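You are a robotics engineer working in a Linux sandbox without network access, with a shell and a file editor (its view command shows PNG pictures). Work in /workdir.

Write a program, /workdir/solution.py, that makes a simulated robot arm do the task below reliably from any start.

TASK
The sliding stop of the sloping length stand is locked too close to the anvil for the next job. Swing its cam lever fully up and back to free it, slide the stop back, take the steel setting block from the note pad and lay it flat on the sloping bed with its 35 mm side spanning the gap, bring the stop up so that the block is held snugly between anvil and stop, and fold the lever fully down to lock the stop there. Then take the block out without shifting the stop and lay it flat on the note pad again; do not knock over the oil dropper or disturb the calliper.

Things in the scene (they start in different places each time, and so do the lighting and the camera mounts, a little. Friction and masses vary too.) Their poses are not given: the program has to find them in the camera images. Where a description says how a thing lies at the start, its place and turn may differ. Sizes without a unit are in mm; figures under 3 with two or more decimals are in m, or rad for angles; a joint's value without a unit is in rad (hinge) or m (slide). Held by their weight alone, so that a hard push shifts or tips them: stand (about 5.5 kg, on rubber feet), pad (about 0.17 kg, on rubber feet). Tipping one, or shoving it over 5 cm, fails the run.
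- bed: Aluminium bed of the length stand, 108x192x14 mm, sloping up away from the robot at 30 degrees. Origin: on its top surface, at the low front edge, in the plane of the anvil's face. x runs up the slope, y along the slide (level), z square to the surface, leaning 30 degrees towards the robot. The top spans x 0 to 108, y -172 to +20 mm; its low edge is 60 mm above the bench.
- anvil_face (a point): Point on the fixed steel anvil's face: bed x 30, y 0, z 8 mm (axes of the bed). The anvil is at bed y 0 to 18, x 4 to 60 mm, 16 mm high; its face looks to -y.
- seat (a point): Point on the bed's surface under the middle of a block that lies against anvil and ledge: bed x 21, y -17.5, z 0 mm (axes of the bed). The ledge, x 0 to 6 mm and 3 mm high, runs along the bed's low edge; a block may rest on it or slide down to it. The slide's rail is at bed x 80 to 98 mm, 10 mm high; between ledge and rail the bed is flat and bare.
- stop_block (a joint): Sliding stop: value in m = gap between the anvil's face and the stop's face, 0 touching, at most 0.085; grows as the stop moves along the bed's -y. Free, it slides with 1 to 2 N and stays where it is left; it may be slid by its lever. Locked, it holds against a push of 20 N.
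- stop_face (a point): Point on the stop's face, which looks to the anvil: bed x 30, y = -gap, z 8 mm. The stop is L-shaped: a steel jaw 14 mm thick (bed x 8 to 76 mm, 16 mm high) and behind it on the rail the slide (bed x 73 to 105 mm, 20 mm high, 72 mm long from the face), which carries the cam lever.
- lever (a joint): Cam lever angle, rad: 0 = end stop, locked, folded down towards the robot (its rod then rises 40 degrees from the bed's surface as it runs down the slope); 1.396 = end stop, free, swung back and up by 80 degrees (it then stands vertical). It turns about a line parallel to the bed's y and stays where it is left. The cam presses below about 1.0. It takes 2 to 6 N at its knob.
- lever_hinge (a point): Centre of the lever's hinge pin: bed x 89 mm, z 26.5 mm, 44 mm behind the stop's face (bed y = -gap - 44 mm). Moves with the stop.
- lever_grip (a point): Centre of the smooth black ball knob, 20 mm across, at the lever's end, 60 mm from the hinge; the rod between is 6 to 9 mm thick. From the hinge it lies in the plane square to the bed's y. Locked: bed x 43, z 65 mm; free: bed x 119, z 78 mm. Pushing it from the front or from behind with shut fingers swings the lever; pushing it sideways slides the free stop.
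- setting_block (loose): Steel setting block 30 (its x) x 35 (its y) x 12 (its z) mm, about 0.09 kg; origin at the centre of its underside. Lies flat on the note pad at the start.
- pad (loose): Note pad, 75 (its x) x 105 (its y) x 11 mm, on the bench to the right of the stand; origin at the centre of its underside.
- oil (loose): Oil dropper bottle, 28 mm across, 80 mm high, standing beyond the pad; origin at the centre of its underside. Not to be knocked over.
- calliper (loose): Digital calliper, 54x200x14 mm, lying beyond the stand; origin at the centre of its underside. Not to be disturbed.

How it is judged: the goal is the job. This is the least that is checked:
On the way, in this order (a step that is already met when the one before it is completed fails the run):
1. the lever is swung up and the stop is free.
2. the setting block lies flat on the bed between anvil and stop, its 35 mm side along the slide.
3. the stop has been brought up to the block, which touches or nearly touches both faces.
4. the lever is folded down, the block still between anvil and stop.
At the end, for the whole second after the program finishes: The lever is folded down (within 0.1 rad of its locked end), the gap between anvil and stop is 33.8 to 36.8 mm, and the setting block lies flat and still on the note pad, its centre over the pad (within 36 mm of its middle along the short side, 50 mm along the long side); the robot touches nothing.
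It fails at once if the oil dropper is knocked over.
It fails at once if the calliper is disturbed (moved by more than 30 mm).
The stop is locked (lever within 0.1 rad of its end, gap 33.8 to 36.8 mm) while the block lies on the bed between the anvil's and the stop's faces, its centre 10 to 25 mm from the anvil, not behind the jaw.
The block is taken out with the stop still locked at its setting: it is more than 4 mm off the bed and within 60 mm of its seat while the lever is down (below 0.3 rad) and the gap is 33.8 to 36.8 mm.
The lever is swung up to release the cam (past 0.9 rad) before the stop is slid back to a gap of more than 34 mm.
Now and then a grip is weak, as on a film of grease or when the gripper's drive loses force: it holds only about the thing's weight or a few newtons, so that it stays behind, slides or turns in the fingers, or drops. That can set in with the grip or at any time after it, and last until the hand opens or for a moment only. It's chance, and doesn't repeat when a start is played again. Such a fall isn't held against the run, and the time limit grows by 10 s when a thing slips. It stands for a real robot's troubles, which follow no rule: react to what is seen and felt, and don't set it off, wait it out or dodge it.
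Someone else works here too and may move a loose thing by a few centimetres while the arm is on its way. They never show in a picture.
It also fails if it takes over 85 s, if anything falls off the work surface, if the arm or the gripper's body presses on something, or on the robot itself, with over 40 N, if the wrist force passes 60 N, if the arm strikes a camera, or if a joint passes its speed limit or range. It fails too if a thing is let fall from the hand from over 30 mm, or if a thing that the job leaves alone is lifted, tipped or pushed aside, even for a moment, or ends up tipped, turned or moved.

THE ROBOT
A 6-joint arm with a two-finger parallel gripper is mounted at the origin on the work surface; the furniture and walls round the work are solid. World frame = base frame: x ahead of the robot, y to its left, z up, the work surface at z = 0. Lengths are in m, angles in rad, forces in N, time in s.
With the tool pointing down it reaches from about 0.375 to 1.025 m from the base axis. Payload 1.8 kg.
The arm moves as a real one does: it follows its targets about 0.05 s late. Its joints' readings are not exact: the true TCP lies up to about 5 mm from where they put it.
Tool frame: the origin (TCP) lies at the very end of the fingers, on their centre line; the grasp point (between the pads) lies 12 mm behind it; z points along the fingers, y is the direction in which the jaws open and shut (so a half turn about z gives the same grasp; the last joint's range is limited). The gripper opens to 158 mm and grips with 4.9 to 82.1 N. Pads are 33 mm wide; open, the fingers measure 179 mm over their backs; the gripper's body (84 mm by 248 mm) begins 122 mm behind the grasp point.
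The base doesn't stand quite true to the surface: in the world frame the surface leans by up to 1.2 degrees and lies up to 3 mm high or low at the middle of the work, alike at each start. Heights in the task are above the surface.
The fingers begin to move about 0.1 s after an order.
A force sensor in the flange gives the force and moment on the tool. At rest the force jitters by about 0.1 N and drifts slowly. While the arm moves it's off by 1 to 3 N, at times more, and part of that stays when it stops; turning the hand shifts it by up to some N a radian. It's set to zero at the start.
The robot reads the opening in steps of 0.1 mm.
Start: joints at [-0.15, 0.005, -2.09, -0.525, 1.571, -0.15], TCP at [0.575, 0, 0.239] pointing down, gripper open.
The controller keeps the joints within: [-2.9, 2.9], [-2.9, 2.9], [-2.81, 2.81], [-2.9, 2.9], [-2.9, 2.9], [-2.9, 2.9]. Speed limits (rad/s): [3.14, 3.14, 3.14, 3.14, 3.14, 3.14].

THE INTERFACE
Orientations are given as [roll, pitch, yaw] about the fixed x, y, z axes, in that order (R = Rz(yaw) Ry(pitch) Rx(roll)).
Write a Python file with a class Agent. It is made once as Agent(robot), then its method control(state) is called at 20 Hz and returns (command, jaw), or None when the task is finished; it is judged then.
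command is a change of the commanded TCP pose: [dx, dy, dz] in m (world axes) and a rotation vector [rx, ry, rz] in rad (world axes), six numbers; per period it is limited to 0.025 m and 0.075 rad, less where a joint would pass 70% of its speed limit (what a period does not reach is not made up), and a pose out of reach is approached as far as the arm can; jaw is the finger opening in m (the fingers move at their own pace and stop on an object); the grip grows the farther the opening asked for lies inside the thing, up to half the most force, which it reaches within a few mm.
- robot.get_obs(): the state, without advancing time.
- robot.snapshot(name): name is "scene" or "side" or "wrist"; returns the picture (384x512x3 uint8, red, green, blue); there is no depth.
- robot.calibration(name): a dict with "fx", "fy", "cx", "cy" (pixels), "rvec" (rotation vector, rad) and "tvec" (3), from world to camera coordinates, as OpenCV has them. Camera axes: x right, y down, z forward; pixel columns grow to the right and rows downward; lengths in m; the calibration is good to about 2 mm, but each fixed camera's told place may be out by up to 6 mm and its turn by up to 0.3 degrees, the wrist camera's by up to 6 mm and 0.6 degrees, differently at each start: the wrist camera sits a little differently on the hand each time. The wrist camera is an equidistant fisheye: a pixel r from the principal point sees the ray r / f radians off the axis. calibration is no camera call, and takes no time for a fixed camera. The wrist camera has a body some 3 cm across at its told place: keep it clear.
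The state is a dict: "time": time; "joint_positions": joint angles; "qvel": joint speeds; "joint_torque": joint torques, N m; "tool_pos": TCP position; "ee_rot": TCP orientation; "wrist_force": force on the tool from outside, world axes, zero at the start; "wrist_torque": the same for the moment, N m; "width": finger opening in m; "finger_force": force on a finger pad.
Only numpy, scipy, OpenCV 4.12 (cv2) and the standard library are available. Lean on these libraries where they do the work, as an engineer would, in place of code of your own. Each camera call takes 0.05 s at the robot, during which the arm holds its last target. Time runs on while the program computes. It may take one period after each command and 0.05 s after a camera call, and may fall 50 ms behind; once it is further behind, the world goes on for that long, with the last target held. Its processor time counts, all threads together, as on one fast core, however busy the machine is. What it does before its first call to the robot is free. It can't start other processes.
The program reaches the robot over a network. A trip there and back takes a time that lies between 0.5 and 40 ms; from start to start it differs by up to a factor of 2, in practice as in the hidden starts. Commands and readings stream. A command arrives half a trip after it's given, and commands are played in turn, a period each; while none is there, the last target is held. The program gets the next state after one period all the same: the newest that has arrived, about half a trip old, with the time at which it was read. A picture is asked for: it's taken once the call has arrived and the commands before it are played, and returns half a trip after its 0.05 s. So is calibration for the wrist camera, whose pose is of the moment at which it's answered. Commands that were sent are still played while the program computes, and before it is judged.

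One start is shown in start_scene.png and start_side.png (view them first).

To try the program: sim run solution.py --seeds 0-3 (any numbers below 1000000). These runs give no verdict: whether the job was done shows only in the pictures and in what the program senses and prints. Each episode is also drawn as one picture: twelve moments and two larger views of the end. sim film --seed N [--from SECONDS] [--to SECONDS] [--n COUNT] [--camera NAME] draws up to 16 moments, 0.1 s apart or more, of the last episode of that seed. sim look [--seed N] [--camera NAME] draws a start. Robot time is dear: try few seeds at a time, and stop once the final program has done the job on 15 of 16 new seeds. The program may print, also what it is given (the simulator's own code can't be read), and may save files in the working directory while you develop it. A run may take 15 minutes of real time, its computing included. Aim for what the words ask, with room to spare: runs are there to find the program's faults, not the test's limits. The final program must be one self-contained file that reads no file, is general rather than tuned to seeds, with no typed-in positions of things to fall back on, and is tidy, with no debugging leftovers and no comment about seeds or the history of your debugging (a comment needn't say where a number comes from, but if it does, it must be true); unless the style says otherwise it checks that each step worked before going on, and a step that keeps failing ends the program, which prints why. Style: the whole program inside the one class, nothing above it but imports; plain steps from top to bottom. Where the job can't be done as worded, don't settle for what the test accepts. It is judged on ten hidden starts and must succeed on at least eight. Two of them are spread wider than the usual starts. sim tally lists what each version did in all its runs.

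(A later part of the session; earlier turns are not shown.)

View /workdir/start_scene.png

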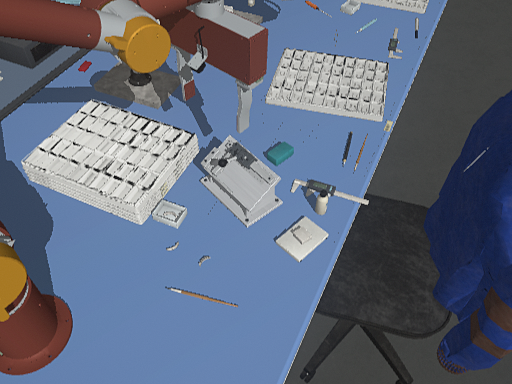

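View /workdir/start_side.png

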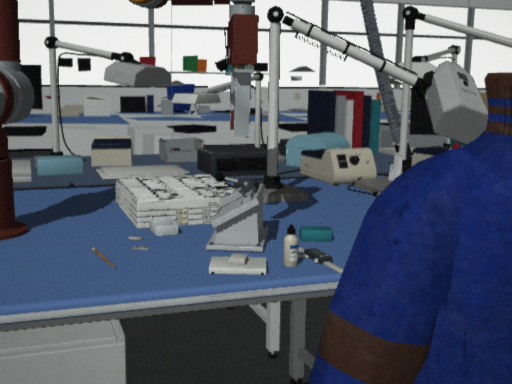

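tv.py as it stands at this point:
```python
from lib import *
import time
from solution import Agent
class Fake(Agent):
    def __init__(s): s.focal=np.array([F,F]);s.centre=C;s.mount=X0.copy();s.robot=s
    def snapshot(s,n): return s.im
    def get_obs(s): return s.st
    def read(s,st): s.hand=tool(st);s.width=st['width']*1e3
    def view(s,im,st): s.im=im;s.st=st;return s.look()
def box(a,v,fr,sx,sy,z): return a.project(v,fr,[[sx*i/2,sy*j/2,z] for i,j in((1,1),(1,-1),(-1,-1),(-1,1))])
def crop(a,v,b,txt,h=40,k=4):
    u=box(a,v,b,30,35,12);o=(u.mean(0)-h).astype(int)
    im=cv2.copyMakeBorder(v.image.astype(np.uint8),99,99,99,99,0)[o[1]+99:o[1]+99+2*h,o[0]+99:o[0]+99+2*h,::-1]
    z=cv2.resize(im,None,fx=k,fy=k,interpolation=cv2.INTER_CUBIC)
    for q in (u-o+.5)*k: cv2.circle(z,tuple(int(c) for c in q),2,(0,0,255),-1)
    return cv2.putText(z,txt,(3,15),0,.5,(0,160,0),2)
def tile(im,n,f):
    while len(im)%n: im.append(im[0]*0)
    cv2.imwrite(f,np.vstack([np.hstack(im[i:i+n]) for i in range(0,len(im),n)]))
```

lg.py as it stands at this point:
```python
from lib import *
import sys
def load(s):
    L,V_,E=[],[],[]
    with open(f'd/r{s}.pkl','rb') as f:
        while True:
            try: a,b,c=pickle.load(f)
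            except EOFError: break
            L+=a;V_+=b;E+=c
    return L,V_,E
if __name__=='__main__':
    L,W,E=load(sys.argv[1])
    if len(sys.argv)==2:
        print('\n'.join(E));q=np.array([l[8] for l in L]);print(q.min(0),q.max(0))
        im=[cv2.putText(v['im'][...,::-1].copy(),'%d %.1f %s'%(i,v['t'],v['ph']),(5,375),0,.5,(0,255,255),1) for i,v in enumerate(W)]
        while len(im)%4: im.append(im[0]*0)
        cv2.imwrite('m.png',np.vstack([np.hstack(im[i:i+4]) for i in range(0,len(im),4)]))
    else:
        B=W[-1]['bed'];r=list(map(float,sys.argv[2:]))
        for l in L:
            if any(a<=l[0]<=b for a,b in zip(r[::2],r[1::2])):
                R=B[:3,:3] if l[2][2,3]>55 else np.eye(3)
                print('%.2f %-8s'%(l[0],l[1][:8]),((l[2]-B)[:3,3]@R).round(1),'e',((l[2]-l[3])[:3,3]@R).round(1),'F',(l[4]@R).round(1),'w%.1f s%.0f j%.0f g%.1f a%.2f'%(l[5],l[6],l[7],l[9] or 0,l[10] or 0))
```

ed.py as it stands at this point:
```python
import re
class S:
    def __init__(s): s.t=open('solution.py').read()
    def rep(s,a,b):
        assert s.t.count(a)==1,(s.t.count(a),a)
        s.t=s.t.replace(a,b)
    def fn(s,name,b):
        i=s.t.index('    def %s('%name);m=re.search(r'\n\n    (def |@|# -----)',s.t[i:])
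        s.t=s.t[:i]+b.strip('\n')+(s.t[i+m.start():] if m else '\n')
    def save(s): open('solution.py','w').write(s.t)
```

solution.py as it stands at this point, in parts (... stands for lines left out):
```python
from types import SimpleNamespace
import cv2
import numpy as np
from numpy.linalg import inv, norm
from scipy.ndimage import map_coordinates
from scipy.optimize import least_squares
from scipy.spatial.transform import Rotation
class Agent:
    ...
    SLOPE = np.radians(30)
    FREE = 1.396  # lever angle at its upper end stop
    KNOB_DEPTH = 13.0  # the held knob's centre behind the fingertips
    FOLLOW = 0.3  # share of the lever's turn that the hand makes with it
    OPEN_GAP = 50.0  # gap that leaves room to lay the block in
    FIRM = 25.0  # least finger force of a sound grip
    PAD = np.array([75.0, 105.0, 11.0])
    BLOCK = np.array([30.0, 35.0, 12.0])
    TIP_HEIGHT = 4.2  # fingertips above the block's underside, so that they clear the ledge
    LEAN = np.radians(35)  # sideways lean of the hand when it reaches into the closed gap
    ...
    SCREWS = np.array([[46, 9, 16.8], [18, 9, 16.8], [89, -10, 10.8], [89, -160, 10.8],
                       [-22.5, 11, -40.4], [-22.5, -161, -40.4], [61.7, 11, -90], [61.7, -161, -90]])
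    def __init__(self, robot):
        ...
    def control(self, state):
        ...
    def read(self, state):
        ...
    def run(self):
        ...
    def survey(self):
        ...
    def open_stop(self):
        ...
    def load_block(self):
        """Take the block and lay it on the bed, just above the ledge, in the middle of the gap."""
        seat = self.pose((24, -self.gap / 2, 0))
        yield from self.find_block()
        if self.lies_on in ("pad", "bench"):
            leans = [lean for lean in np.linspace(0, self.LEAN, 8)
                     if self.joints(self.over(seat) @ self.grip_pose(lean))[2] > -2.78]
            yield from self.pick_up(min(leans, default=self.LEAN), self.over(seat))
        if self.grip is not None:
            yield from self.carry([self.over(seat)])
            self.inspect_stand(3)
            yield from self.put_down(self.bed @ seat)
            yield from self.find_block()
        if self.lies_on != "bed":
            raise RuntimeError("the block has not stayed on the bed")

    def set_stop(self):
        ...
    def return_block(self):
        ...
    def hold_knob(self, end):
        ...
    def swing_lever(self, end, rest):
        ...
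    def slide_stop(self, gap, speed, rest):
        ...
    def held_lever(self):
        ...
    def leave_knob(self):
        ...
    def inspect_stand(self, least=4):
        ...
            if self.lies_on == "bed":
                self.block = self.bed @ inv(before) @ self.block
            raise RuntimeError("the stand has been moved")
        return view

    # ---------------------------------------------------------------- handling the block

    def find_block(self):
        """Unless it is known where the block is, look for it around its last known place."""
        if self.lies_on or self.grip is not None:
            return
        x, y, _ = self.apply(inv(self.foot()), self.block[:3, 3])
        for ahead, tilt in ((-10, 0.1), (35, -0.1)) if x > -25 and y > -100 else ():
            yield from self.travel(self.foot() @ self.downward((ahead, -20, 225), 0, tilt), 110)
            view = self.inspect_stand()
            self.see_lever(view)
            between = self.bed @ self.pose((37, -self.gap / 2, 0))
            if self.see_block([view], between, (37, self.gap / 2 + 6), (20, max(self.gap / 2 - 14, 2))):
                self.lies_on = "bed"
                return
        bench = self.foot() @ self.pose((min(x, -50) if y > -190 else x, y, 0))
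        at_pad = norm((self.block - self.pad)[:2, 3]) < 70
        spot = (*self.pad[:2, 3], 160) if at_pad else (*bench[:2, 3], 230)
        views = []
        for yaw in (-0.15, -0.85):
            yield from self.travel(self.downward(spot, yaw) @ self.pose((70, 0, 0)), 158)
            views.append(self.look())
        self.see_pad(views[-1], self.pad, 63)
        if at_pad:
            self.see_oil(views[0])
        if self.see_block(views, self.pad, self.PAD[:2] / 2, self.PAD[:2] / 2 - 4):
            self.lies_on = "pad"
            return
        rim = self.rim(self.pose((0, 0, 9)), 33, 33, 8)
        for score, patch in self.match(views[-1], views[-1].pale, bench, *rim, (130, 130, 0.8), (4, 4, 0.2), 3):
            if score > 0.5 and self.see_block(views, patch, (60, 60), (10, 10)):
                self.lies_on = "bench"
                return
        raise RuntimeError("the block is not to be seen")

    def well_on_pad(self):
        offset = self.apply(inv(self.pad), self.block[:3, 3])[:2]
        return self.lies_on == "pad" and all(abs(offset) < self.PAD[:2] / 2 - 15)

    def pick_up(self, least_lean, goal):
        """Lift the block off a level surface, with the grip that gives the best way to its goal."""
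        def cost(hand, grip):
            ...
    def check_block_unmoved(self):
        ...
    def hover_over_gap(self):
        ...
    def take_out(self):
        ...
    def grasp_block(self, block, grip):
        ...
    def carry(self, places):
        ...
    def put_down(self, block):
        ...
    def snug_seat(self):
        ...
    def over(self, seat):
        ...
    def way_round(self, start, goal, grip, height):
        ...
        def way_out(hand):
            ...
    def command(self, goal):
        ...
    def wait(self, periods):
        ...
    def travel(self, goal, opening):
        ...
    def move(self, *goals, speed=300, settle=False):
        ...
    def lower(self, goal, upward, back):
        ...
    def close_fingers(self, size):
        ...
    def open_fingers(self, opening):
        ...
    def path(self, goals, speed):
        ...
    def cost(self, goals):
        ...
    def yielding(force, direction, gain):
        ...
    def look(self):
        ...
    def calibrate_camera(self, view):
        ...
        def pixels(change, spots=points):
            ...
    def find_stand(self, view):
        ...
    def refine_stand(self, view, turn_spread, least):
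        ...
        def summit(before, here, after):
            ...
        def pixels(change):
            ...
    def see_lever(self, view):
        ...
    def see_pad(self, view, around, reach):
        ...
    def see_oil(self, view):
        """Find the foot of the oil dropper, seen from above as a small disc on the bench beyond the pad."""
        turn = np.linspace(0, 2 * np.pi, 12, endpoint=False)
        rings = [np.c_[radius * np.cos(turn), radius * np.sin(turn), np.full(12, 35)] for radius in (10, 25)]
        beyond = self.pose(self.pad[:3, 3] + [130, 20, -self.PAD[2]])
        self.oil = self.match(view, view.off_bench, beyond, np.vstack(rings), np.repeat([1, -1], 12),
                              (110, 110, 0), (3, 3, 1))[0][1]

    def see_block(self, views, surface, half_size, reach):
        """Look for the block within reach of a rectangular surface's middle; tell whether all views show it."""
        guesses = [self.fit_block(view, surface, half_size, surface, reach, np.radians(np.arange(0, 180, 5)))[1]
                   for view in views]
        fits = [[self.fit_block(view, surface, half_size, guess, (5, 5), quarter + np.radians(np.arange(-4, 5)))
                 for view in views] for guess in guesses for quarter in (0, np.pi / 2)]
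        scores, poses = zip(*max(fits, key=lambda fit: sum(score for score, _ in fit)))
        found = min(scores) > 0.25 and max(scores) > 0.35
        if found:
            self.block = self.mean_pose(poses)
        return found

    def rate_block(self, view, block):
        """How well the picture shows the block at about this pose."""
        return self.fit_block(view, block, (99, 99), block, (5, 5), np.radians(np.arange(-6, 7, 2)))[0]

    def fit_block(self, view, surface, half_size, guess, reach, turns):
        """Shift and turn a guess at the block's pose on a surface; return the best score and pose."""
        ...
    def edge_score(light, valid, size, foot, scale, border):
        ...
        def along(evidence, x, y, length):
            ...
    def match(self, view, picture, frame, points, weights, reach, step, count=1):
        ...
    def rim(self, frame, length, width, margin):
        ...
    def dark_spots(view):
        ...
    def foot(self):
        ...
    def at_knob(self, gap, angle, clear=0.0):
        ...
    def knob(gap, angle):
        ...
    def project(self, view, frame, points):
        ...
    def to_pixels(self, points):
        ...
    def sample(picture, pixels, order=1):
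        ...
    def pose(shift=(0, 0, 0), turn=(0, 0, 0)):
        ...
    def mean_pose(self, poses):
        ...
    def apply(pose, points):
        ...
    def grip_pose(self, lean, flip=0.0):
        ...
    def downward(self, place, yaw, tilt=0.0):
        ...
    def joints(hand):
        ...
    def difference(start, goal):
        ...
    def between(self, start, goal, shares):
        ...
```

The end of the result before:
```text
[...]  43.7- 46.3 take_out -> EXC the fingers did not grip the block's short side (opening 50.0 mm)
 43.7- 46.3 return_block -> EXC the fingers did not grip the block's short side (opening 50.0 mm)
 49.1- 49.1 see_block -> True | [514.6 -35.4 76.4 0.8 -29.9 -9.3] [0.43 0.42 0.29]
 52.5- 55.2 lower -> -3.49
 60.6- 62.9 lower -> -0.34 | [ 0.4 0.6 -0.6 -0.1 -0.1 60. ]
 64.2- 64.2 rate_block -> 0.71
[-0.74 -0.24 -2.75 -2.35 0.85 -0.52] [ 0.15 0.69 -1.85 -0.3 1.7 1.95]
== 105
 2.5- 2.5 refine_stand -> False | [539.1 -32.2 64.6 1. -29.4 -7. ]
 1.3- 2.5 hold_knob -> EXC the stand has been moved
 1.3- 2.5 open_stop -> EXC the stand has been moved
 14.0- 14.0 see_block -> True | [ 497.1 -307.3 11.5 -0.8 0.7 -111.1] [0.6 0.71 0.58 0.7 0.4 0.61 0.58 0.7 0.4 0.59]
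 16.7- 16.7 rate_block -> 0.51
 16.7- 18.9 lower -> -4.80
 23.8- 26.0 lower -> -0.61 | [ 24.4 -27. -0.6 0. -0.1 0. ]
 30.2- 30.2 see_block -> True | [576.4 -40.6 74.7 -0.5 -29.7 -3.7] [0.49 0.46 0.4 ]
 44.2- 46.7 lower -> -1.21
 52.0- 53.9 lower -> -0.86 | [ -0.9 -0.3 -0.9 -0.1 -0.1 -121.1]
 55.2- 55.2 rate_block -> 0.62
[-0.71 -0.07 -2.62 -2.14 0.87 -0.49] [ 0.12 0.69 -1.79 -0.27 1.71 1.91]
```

```bash
cd /workdir; cat > tbed.py <<'E'
from tv import *
from lg import load
import sys
def bedviews(s):
    W=load(s)[1];o=[]
    for i,w in enumerate(W):
        if w['ph'].endswith('find_block') and abs(w['width']-110)<2 or w['ph'].endswith('open_stop/leave_knob'):
            a=Fake();a.mount=w['mount'];a.bed=w['bed'];v=a.view(w['im'],LL[0][0][3]);v.hand=w['hand'];a.refine_stand(v,.002,4);a.see_lever(v);o.append((f'{s}.{i}'+('E' if 'leave' in w['ph'] else ''),a,v))
    return o
if __name__=='__main__':
  out=[]
  for s in sys.argv[1:]:
    for n,a,v in bedviews(s):
        if 'E' in n: continue
        r=rect(v.image.astype(np.uint8)[...,::-1].copy(),inv(v.hand@a.mount)@a.bed,12,(-10,80),(-70,20),.25)
        out.append(cv2.putText(r,n,(3,15),0,.5,(0,160,0),2))
  tile(out,5,'m.png')
E
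python3 tbed.py 25 6 21 20 4 23 100 101 102 103 104 105
```

View /workdir/m.png

View /workdir/v102.png

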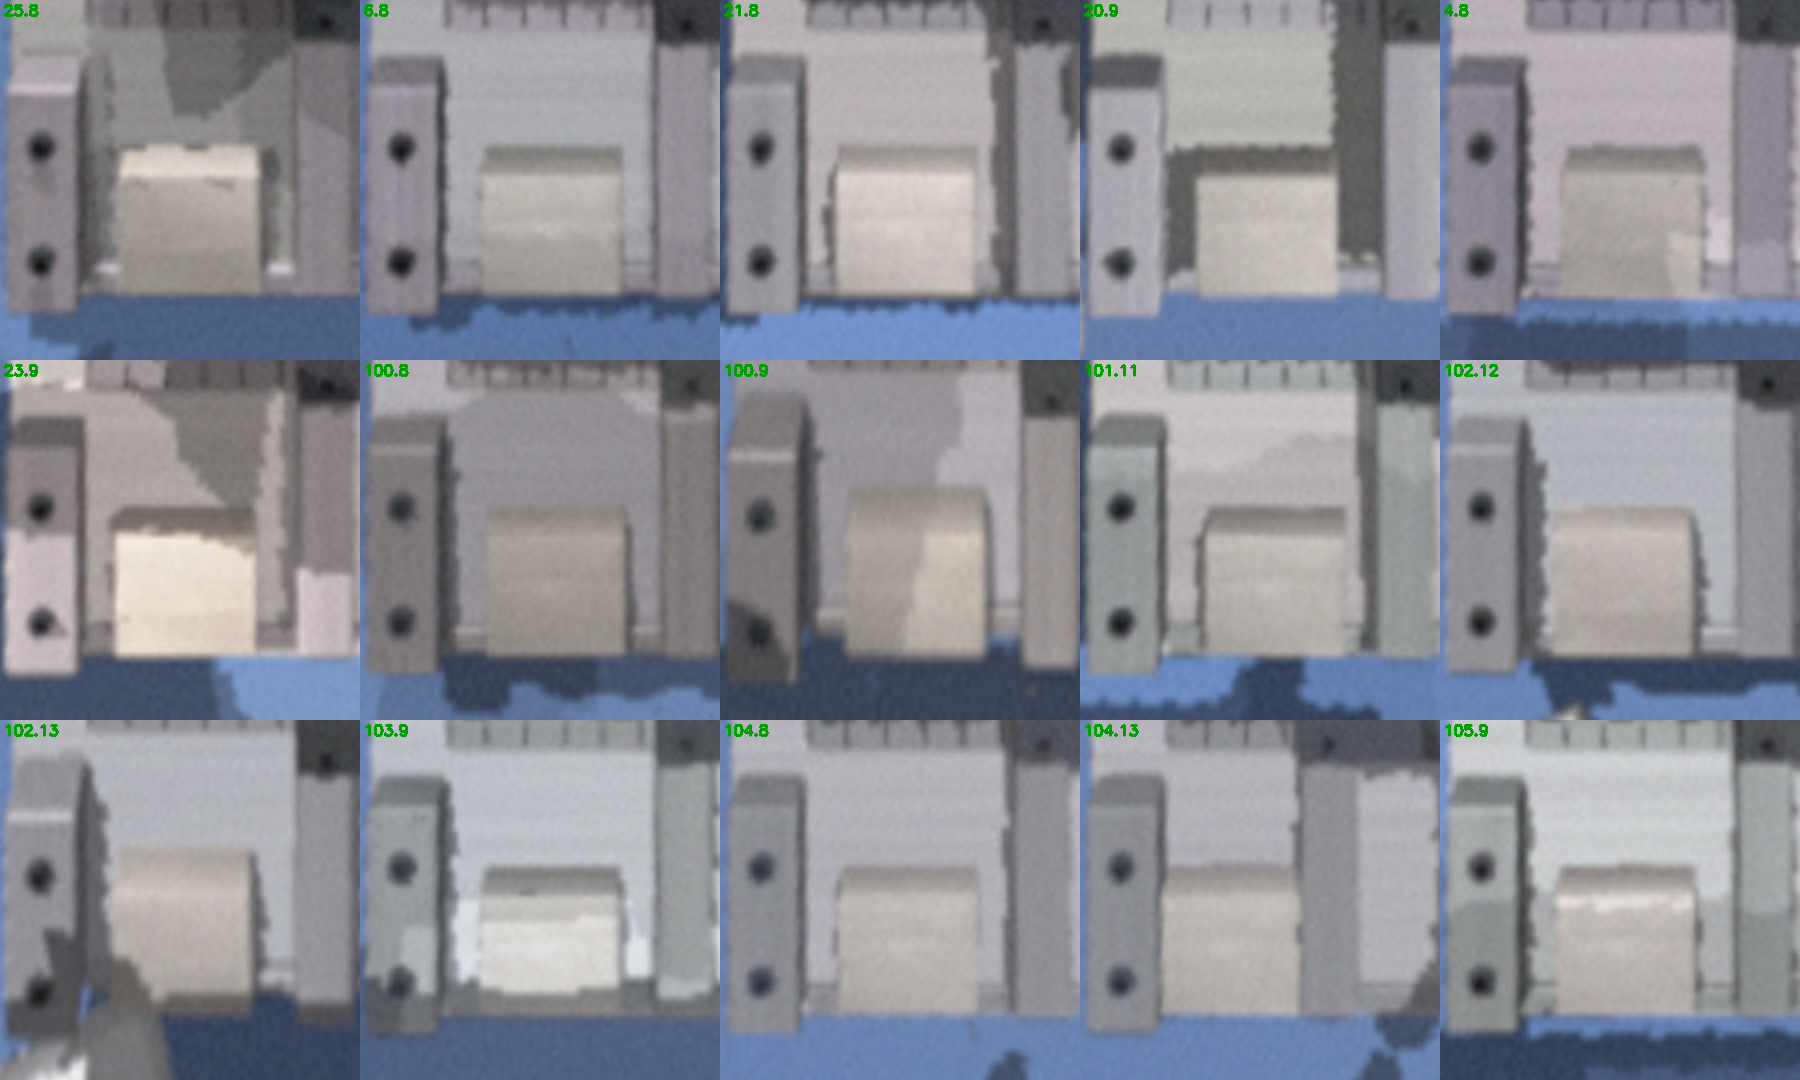

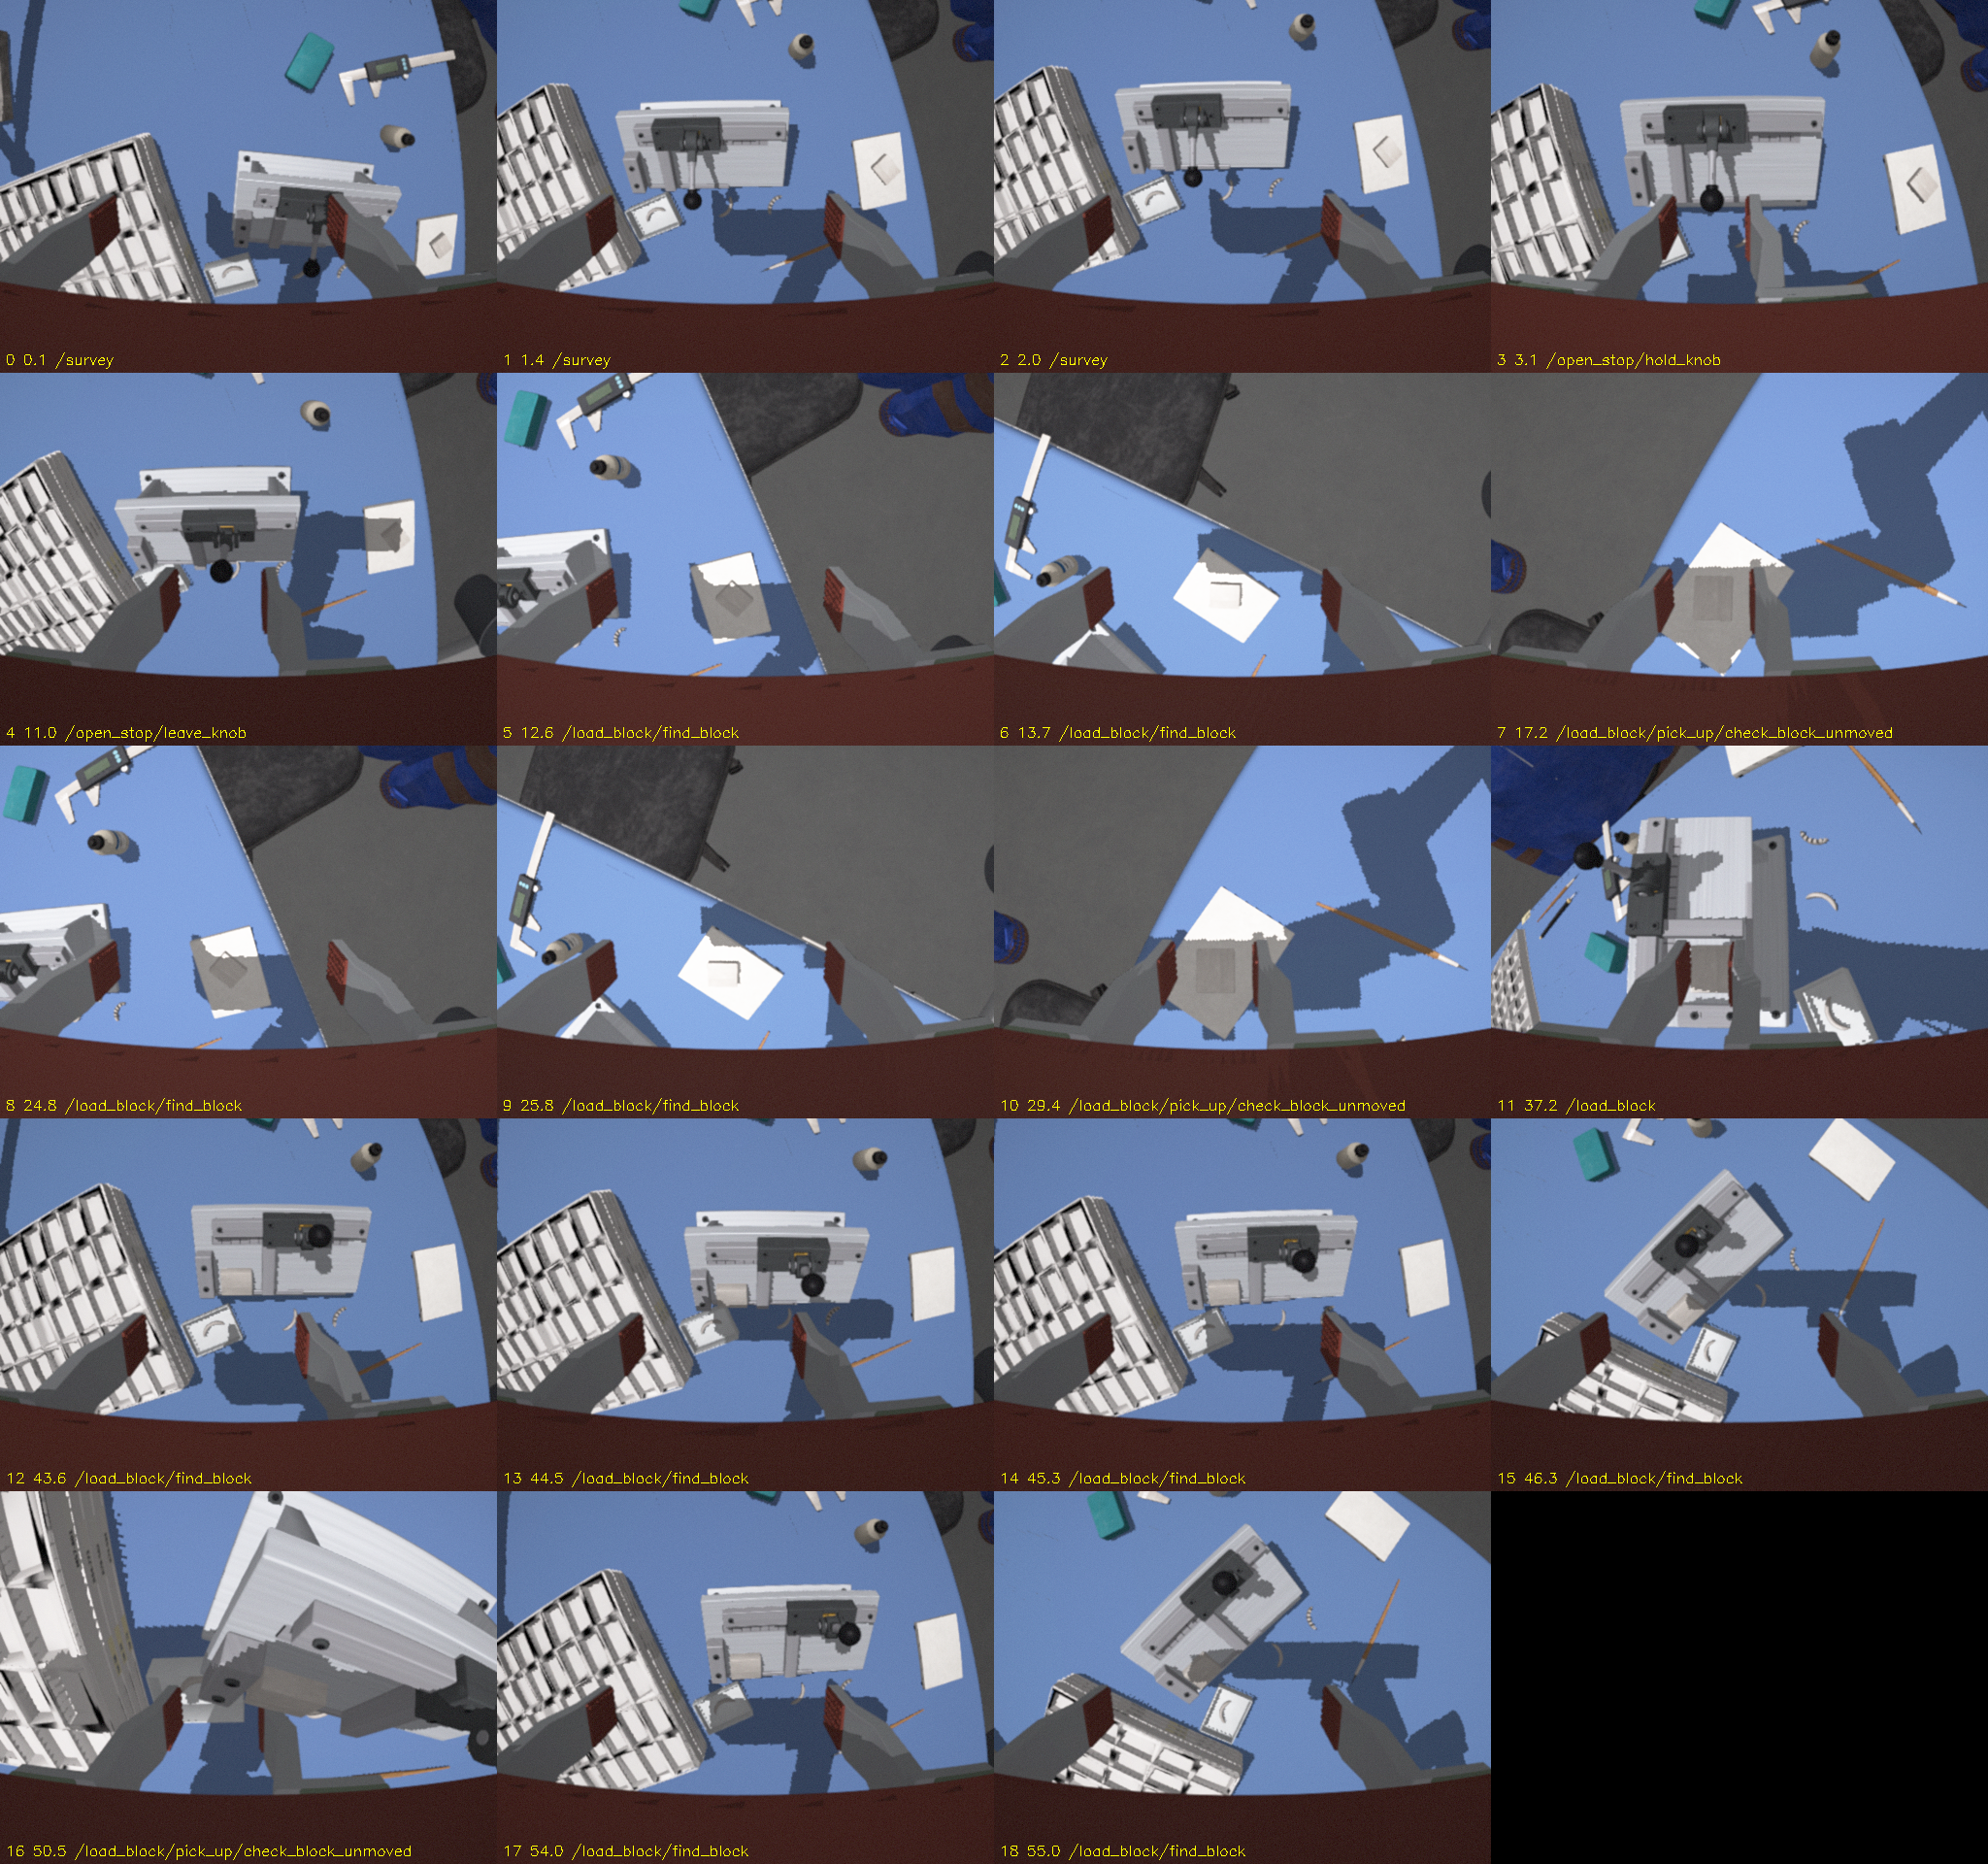

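```bash
cd /workdir; python3 lg.py 101 18.1 19.6 | awk '{print $1,$(NF-4),$(NF-3),$(NF-2)}' | paste -sd' '; python3 lg.py 102 20.7 22 | awk '{print $1,$(NF-4),$(NF-3),$(NF-2)}' | paste -sd' '; python3 - <<'E'
from ed import S
s=S()
s.fn('find_block','''
    def find_block(self):
        """Unless it is known where the block is, look for it around its last known place."""
        if self.lies_on or self.grip is not None:
            return
        x, y, _ = self.apply(inv(self.foot()), self.block[:3, 3])
        if x > -25 and y > -100:
            yield from self.travel(self.foot() @ self.downward((-10, -20, 225), 0, 0.1), 110)
            view = self.inspect_stand()
            self.see_lever(view)
            contrast, block = self.block_in_gap(view)
            if contrast > 0.07:
                self.block, self.lies_on = block, "bed"
                return
        bench = self.foot() @ self.pose((min(x, -50) if y > -190 else x, y, 0))
        at_pad = norm((self.block - self.pad)[:2, 3]) < 70
        spot = (*self.pad[:2, 3], 160) if at_pad else (*bench[:2, 3], 230)
        views = []
        for yaw in (-0.15, -0.85):
            yield from self.travel(self.downward(spot, yaw) @ self.pose((70 if at_pad else 20, 0, 0)), 158)
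            views.append(self.look())
        self.see_pad(views[-1], self.pad, 63)
        if at_pad:
            self.see_oil(views[0])
        if self.see_block(views, self.pad, self.PAD[:2] / 2, self.PAD[:2] / 2 - 4, 0.38):
            self.lies_on = "pad"
            return
        rim = self.rim(self.pose((0, 0, 9)), 33, 33, 8)
        for score, patch in self.match(views[-1], views[-1].pale, bench, *rim, (130, 130, 0.8), (4, 4, 0.2), 3):
            if score > 0.7 and self.see_block(views, patch, (60, 60), (10, 10), 0.52):
                self.lies_on = "bench"
                return
        raise RuntimeError("the block is not to be seen")
''')
s.rep('def see_block(self, views, surface, half_size, reach):','def see_block(self, views, surface, half_size, reach, least):')
s.rep('found = min(scores) > 0.25 and max(scores) > 0.35','found = np.mean(scores) > least and min(scores) > least - 0.15')
s.rep('''    def rate_block(''','''    def block_in_gap(self, view, xs=np.arange(20, 26.1, 0.5)):
        """Look for the two straight edges of the block's upper side across the gap, just above the ledge.

        Returns their contrast, in brightness or hue, and the block's pose.
        """
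        ys = np.arange(-max(self.gap, self.BLOCK[1]) + 2, -2)
        colour = np.log(cv2.GaussianBlur(view.image, (0, 0), 0.7) + 10)
        contrast = 0
        for height in (0, self.BLOCK[2]):
            edge = np.stack(np.broadcast_arrays(xs[:, None] + self.BLOCK[0] / 2, ys, height), axis=-1)
            above, below = (self.project(view, self.bed, edge + [side, 0, 0]).astype(np.float32) for side in (2, -2))
            step = cv2.remap(colour, above, None, cv2.INTER_LINEAR) - cv2.remap(colour, below, None, cv2.INTER_LINEAR)
            step = cv2.blur(step, (7, 1))
            contrast = contrast + norm(step + 2 * (step - step.mean(axis=2, keepdims=True)), axis=2) / 2
        along = np.percentile(np.lib.stride_tricks.sliding_window_view(contrast, 29, axis=1), 15, axis=2)
        row, col = np.unravel_index(along.argmax(), along.shape)
        return along[row, col], self.bed @ self.pose((xs[row], ys[col + 14], 0))

    def rate_block(''')
s.save()
E
cat > t2.py <<'E'
from tbed import *
for s in '25 6 21 20 4 23 100 101 102 103 104 105'.split():
    for n,a,v in bedviews(s):
        c,b=a.block_in_gap(v);r=[a.block_in_gap(v,np.arange(36,42.1,.5))[0]]
        B=a.bed;a.bed=B@a.pose((0,-112,0));r.append(a.block_in_gap(v)[0]);a.bed=B
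        print(n,round(c,3),(inv(a.bed)@b)[:2,3],'neg',np.array(r)*100)
for s in ('100','102'):
    for w in load(s)[1]:
        if w['ph'].endswith('find_block') and w['width']>150 and w['hand'][2,3]>200:
            a=Fake();a.mount=w['mount'];a.bed=w['bed'];v=a.view(w['im'],LL[0][0][3]);v.hand=w['hand']
            print([round(float(q[0]),2) for q in a.match(v,v.pale,a.foot()@a.pose((-50,-20,0)),*a.rim(a.pose((0,0,9)),33,33,8),(130,130,.8),(4,4,.2),3)],end=' ')
E
python3 t2.py
```

```text
18.12 w30.7 s0 j20 18.18 w29.8 s23 j20 18.23 w29.6 s41 j20 18.27 w29.6 s41 j20 18.32 w29.6 s41 j20 18.38 w29.8 s23 j20 18.43 w29.9 s13 j36 18.48 w29.9 s13 j36 18.52 w29.9 s12 j36 18.57 w33.1 s0 j36 18.62 w35.0 s0 j36 18.68 w35.7 s0 j35 18.73 w35.9 s0 j34 18.77 w35.9 s0 j33 18.82 w35.5 s0 j32 18.88 w34.5 s0 j31 18.93 w33.6 s0 j30 18.98 w32.6 s0 j29 19.02 w31.7 s0 j28 19.07 w30.7 s0 j20 19.12 w29.8 s24 j20 19.18 w29.6 s41 j20 19.23 w29.6 s41 j20 19.27 w29.6 s41 j20 19.32 w29.8 s25 j20 19.38 w29.9 s17 j50 19.43 w29.9 s16 j50 19.48 w29.9 s16 j50 19.52 w34.8 s0 j50 19.57 w44.1 s0 j50
20.73 w29.8 s12 j20 20.77 w29.2 s38 j20 20.82 w29.1 s41 j20 20.88 w29.1 s41 j20 20.93 w29.1 s41 j20 20.98 w29.1 s41 j20 21.02 w29.1 s41 j20 21.07 w29.1 s41 j20 21.12 w29.1 s41 j20 21.18 w29.1 s41 j20 21.23 w29.1 s41 j20 21.27 w29.1 s41 j20 21.32 w29.1 s41 j20 21.38 w29.1 s41 j20 21.43 w29.1 s41 j20 21.48 w29.1 s41 j20 21.52 w29.1 s41 j20 21.57 w29.1 s41 j20 21.62 w29.1 s41 j20 21.68 w29.8 s10 j20 21.73 w29.5 s5 j20 21.77 w24.2 s0 j20 21.82 w21.4 s0 j20 21.88 w20.5 s0 j20 21.93 w20.2 s0 j20 21.98 w20.1 s0 j20
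25.3E 0.027 [ 20.   -29.25] neg [3.13 2.64]
25.8 0.39 [ 20.   -26.25] neg [8.66 6.34]
6.3E 0.018 [ 25.   -19.75] neg [2.41 1.96]
6.8 0.385 [ 21. -28.] neg [3.77 2.83]
21.3E 0.021 [ 24.5 -37. ] neg [1.87 2.1 ]
21.8 0.281 [ 21.5  -26.75] neg [1.92 1.71]
20.4E 0.023 [ 22.5  -38.75] neg [2.35 1.76]
20.9 0.786 [ 21.   -28.25] neg [3.45 3.08]
4.3E 0.022 [ 20. -38.] neg [1.81 2.17]
4.8 0.381 [ 21.5 -33. ] neg [2.64 2.63]
23.4E 0.022 [ 20. -38.] neg [3.01 0.83]
23.9 0.597 [ 20.5  -25.25] neg [2.96 1.11]
100.3E 0.022 [ 24.5  -39.25] neg [19.25  4.08]
100.8 0.16 [ 21.5 -30. ] neg [2.85 3.  ]
100.9 0.134 [ 21.5  -30.75] neg [6.24 4.41]
101.3E 0.11 [ 21. -24.] neg [2.98 4.72]
101.11 0.403 [ 21.   -28.75] neg [5.37 3.35]
102.4E 0.013 [ 24. -23.] neg [1.62 1.83]
102.12 0.138 [ 21.5  -30.25] neg [1.84 7.33]
102.13 0.129 [ 20.   -30.75] neg [4.27 4.65]
103.4E 0.02 [ 23.5 -16.5] neg [1.9  1.96]
103.9 0.488 [ 21.   -29.25] neg [2.58 1.31]
104.3E 0.022 [ 20. -17.] neg [2.33 1.97]
104.8 0.245 [ 22.   -27.25] neg [2.63 2.35]
104.13 0.257 [ 22.  -16.5] neg [2.53 2.26]
105.4E 0.023 [ 20.   -21.25] neg [2.1  2.26]
105.9 0.414 [ 22. -27.] neg [3.42 3.8 ]
[0.56, 0.52, 0.51] [0.55, 0.53, 0.5] [0.57, 0.53, 0.51] [0.55, 0.54, 0.49] [0.55, 0.53, 0.52] [0.55, 0.55, 0.51] [0.56, 0.52, 0.52] [0.54, 0.54, 0.5] [0.56, 0.52, 0.51] [0.56, 0.54, 0.53] [0.57, 0.52, 0.52] [0.56, 0.55, 0.54]
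```

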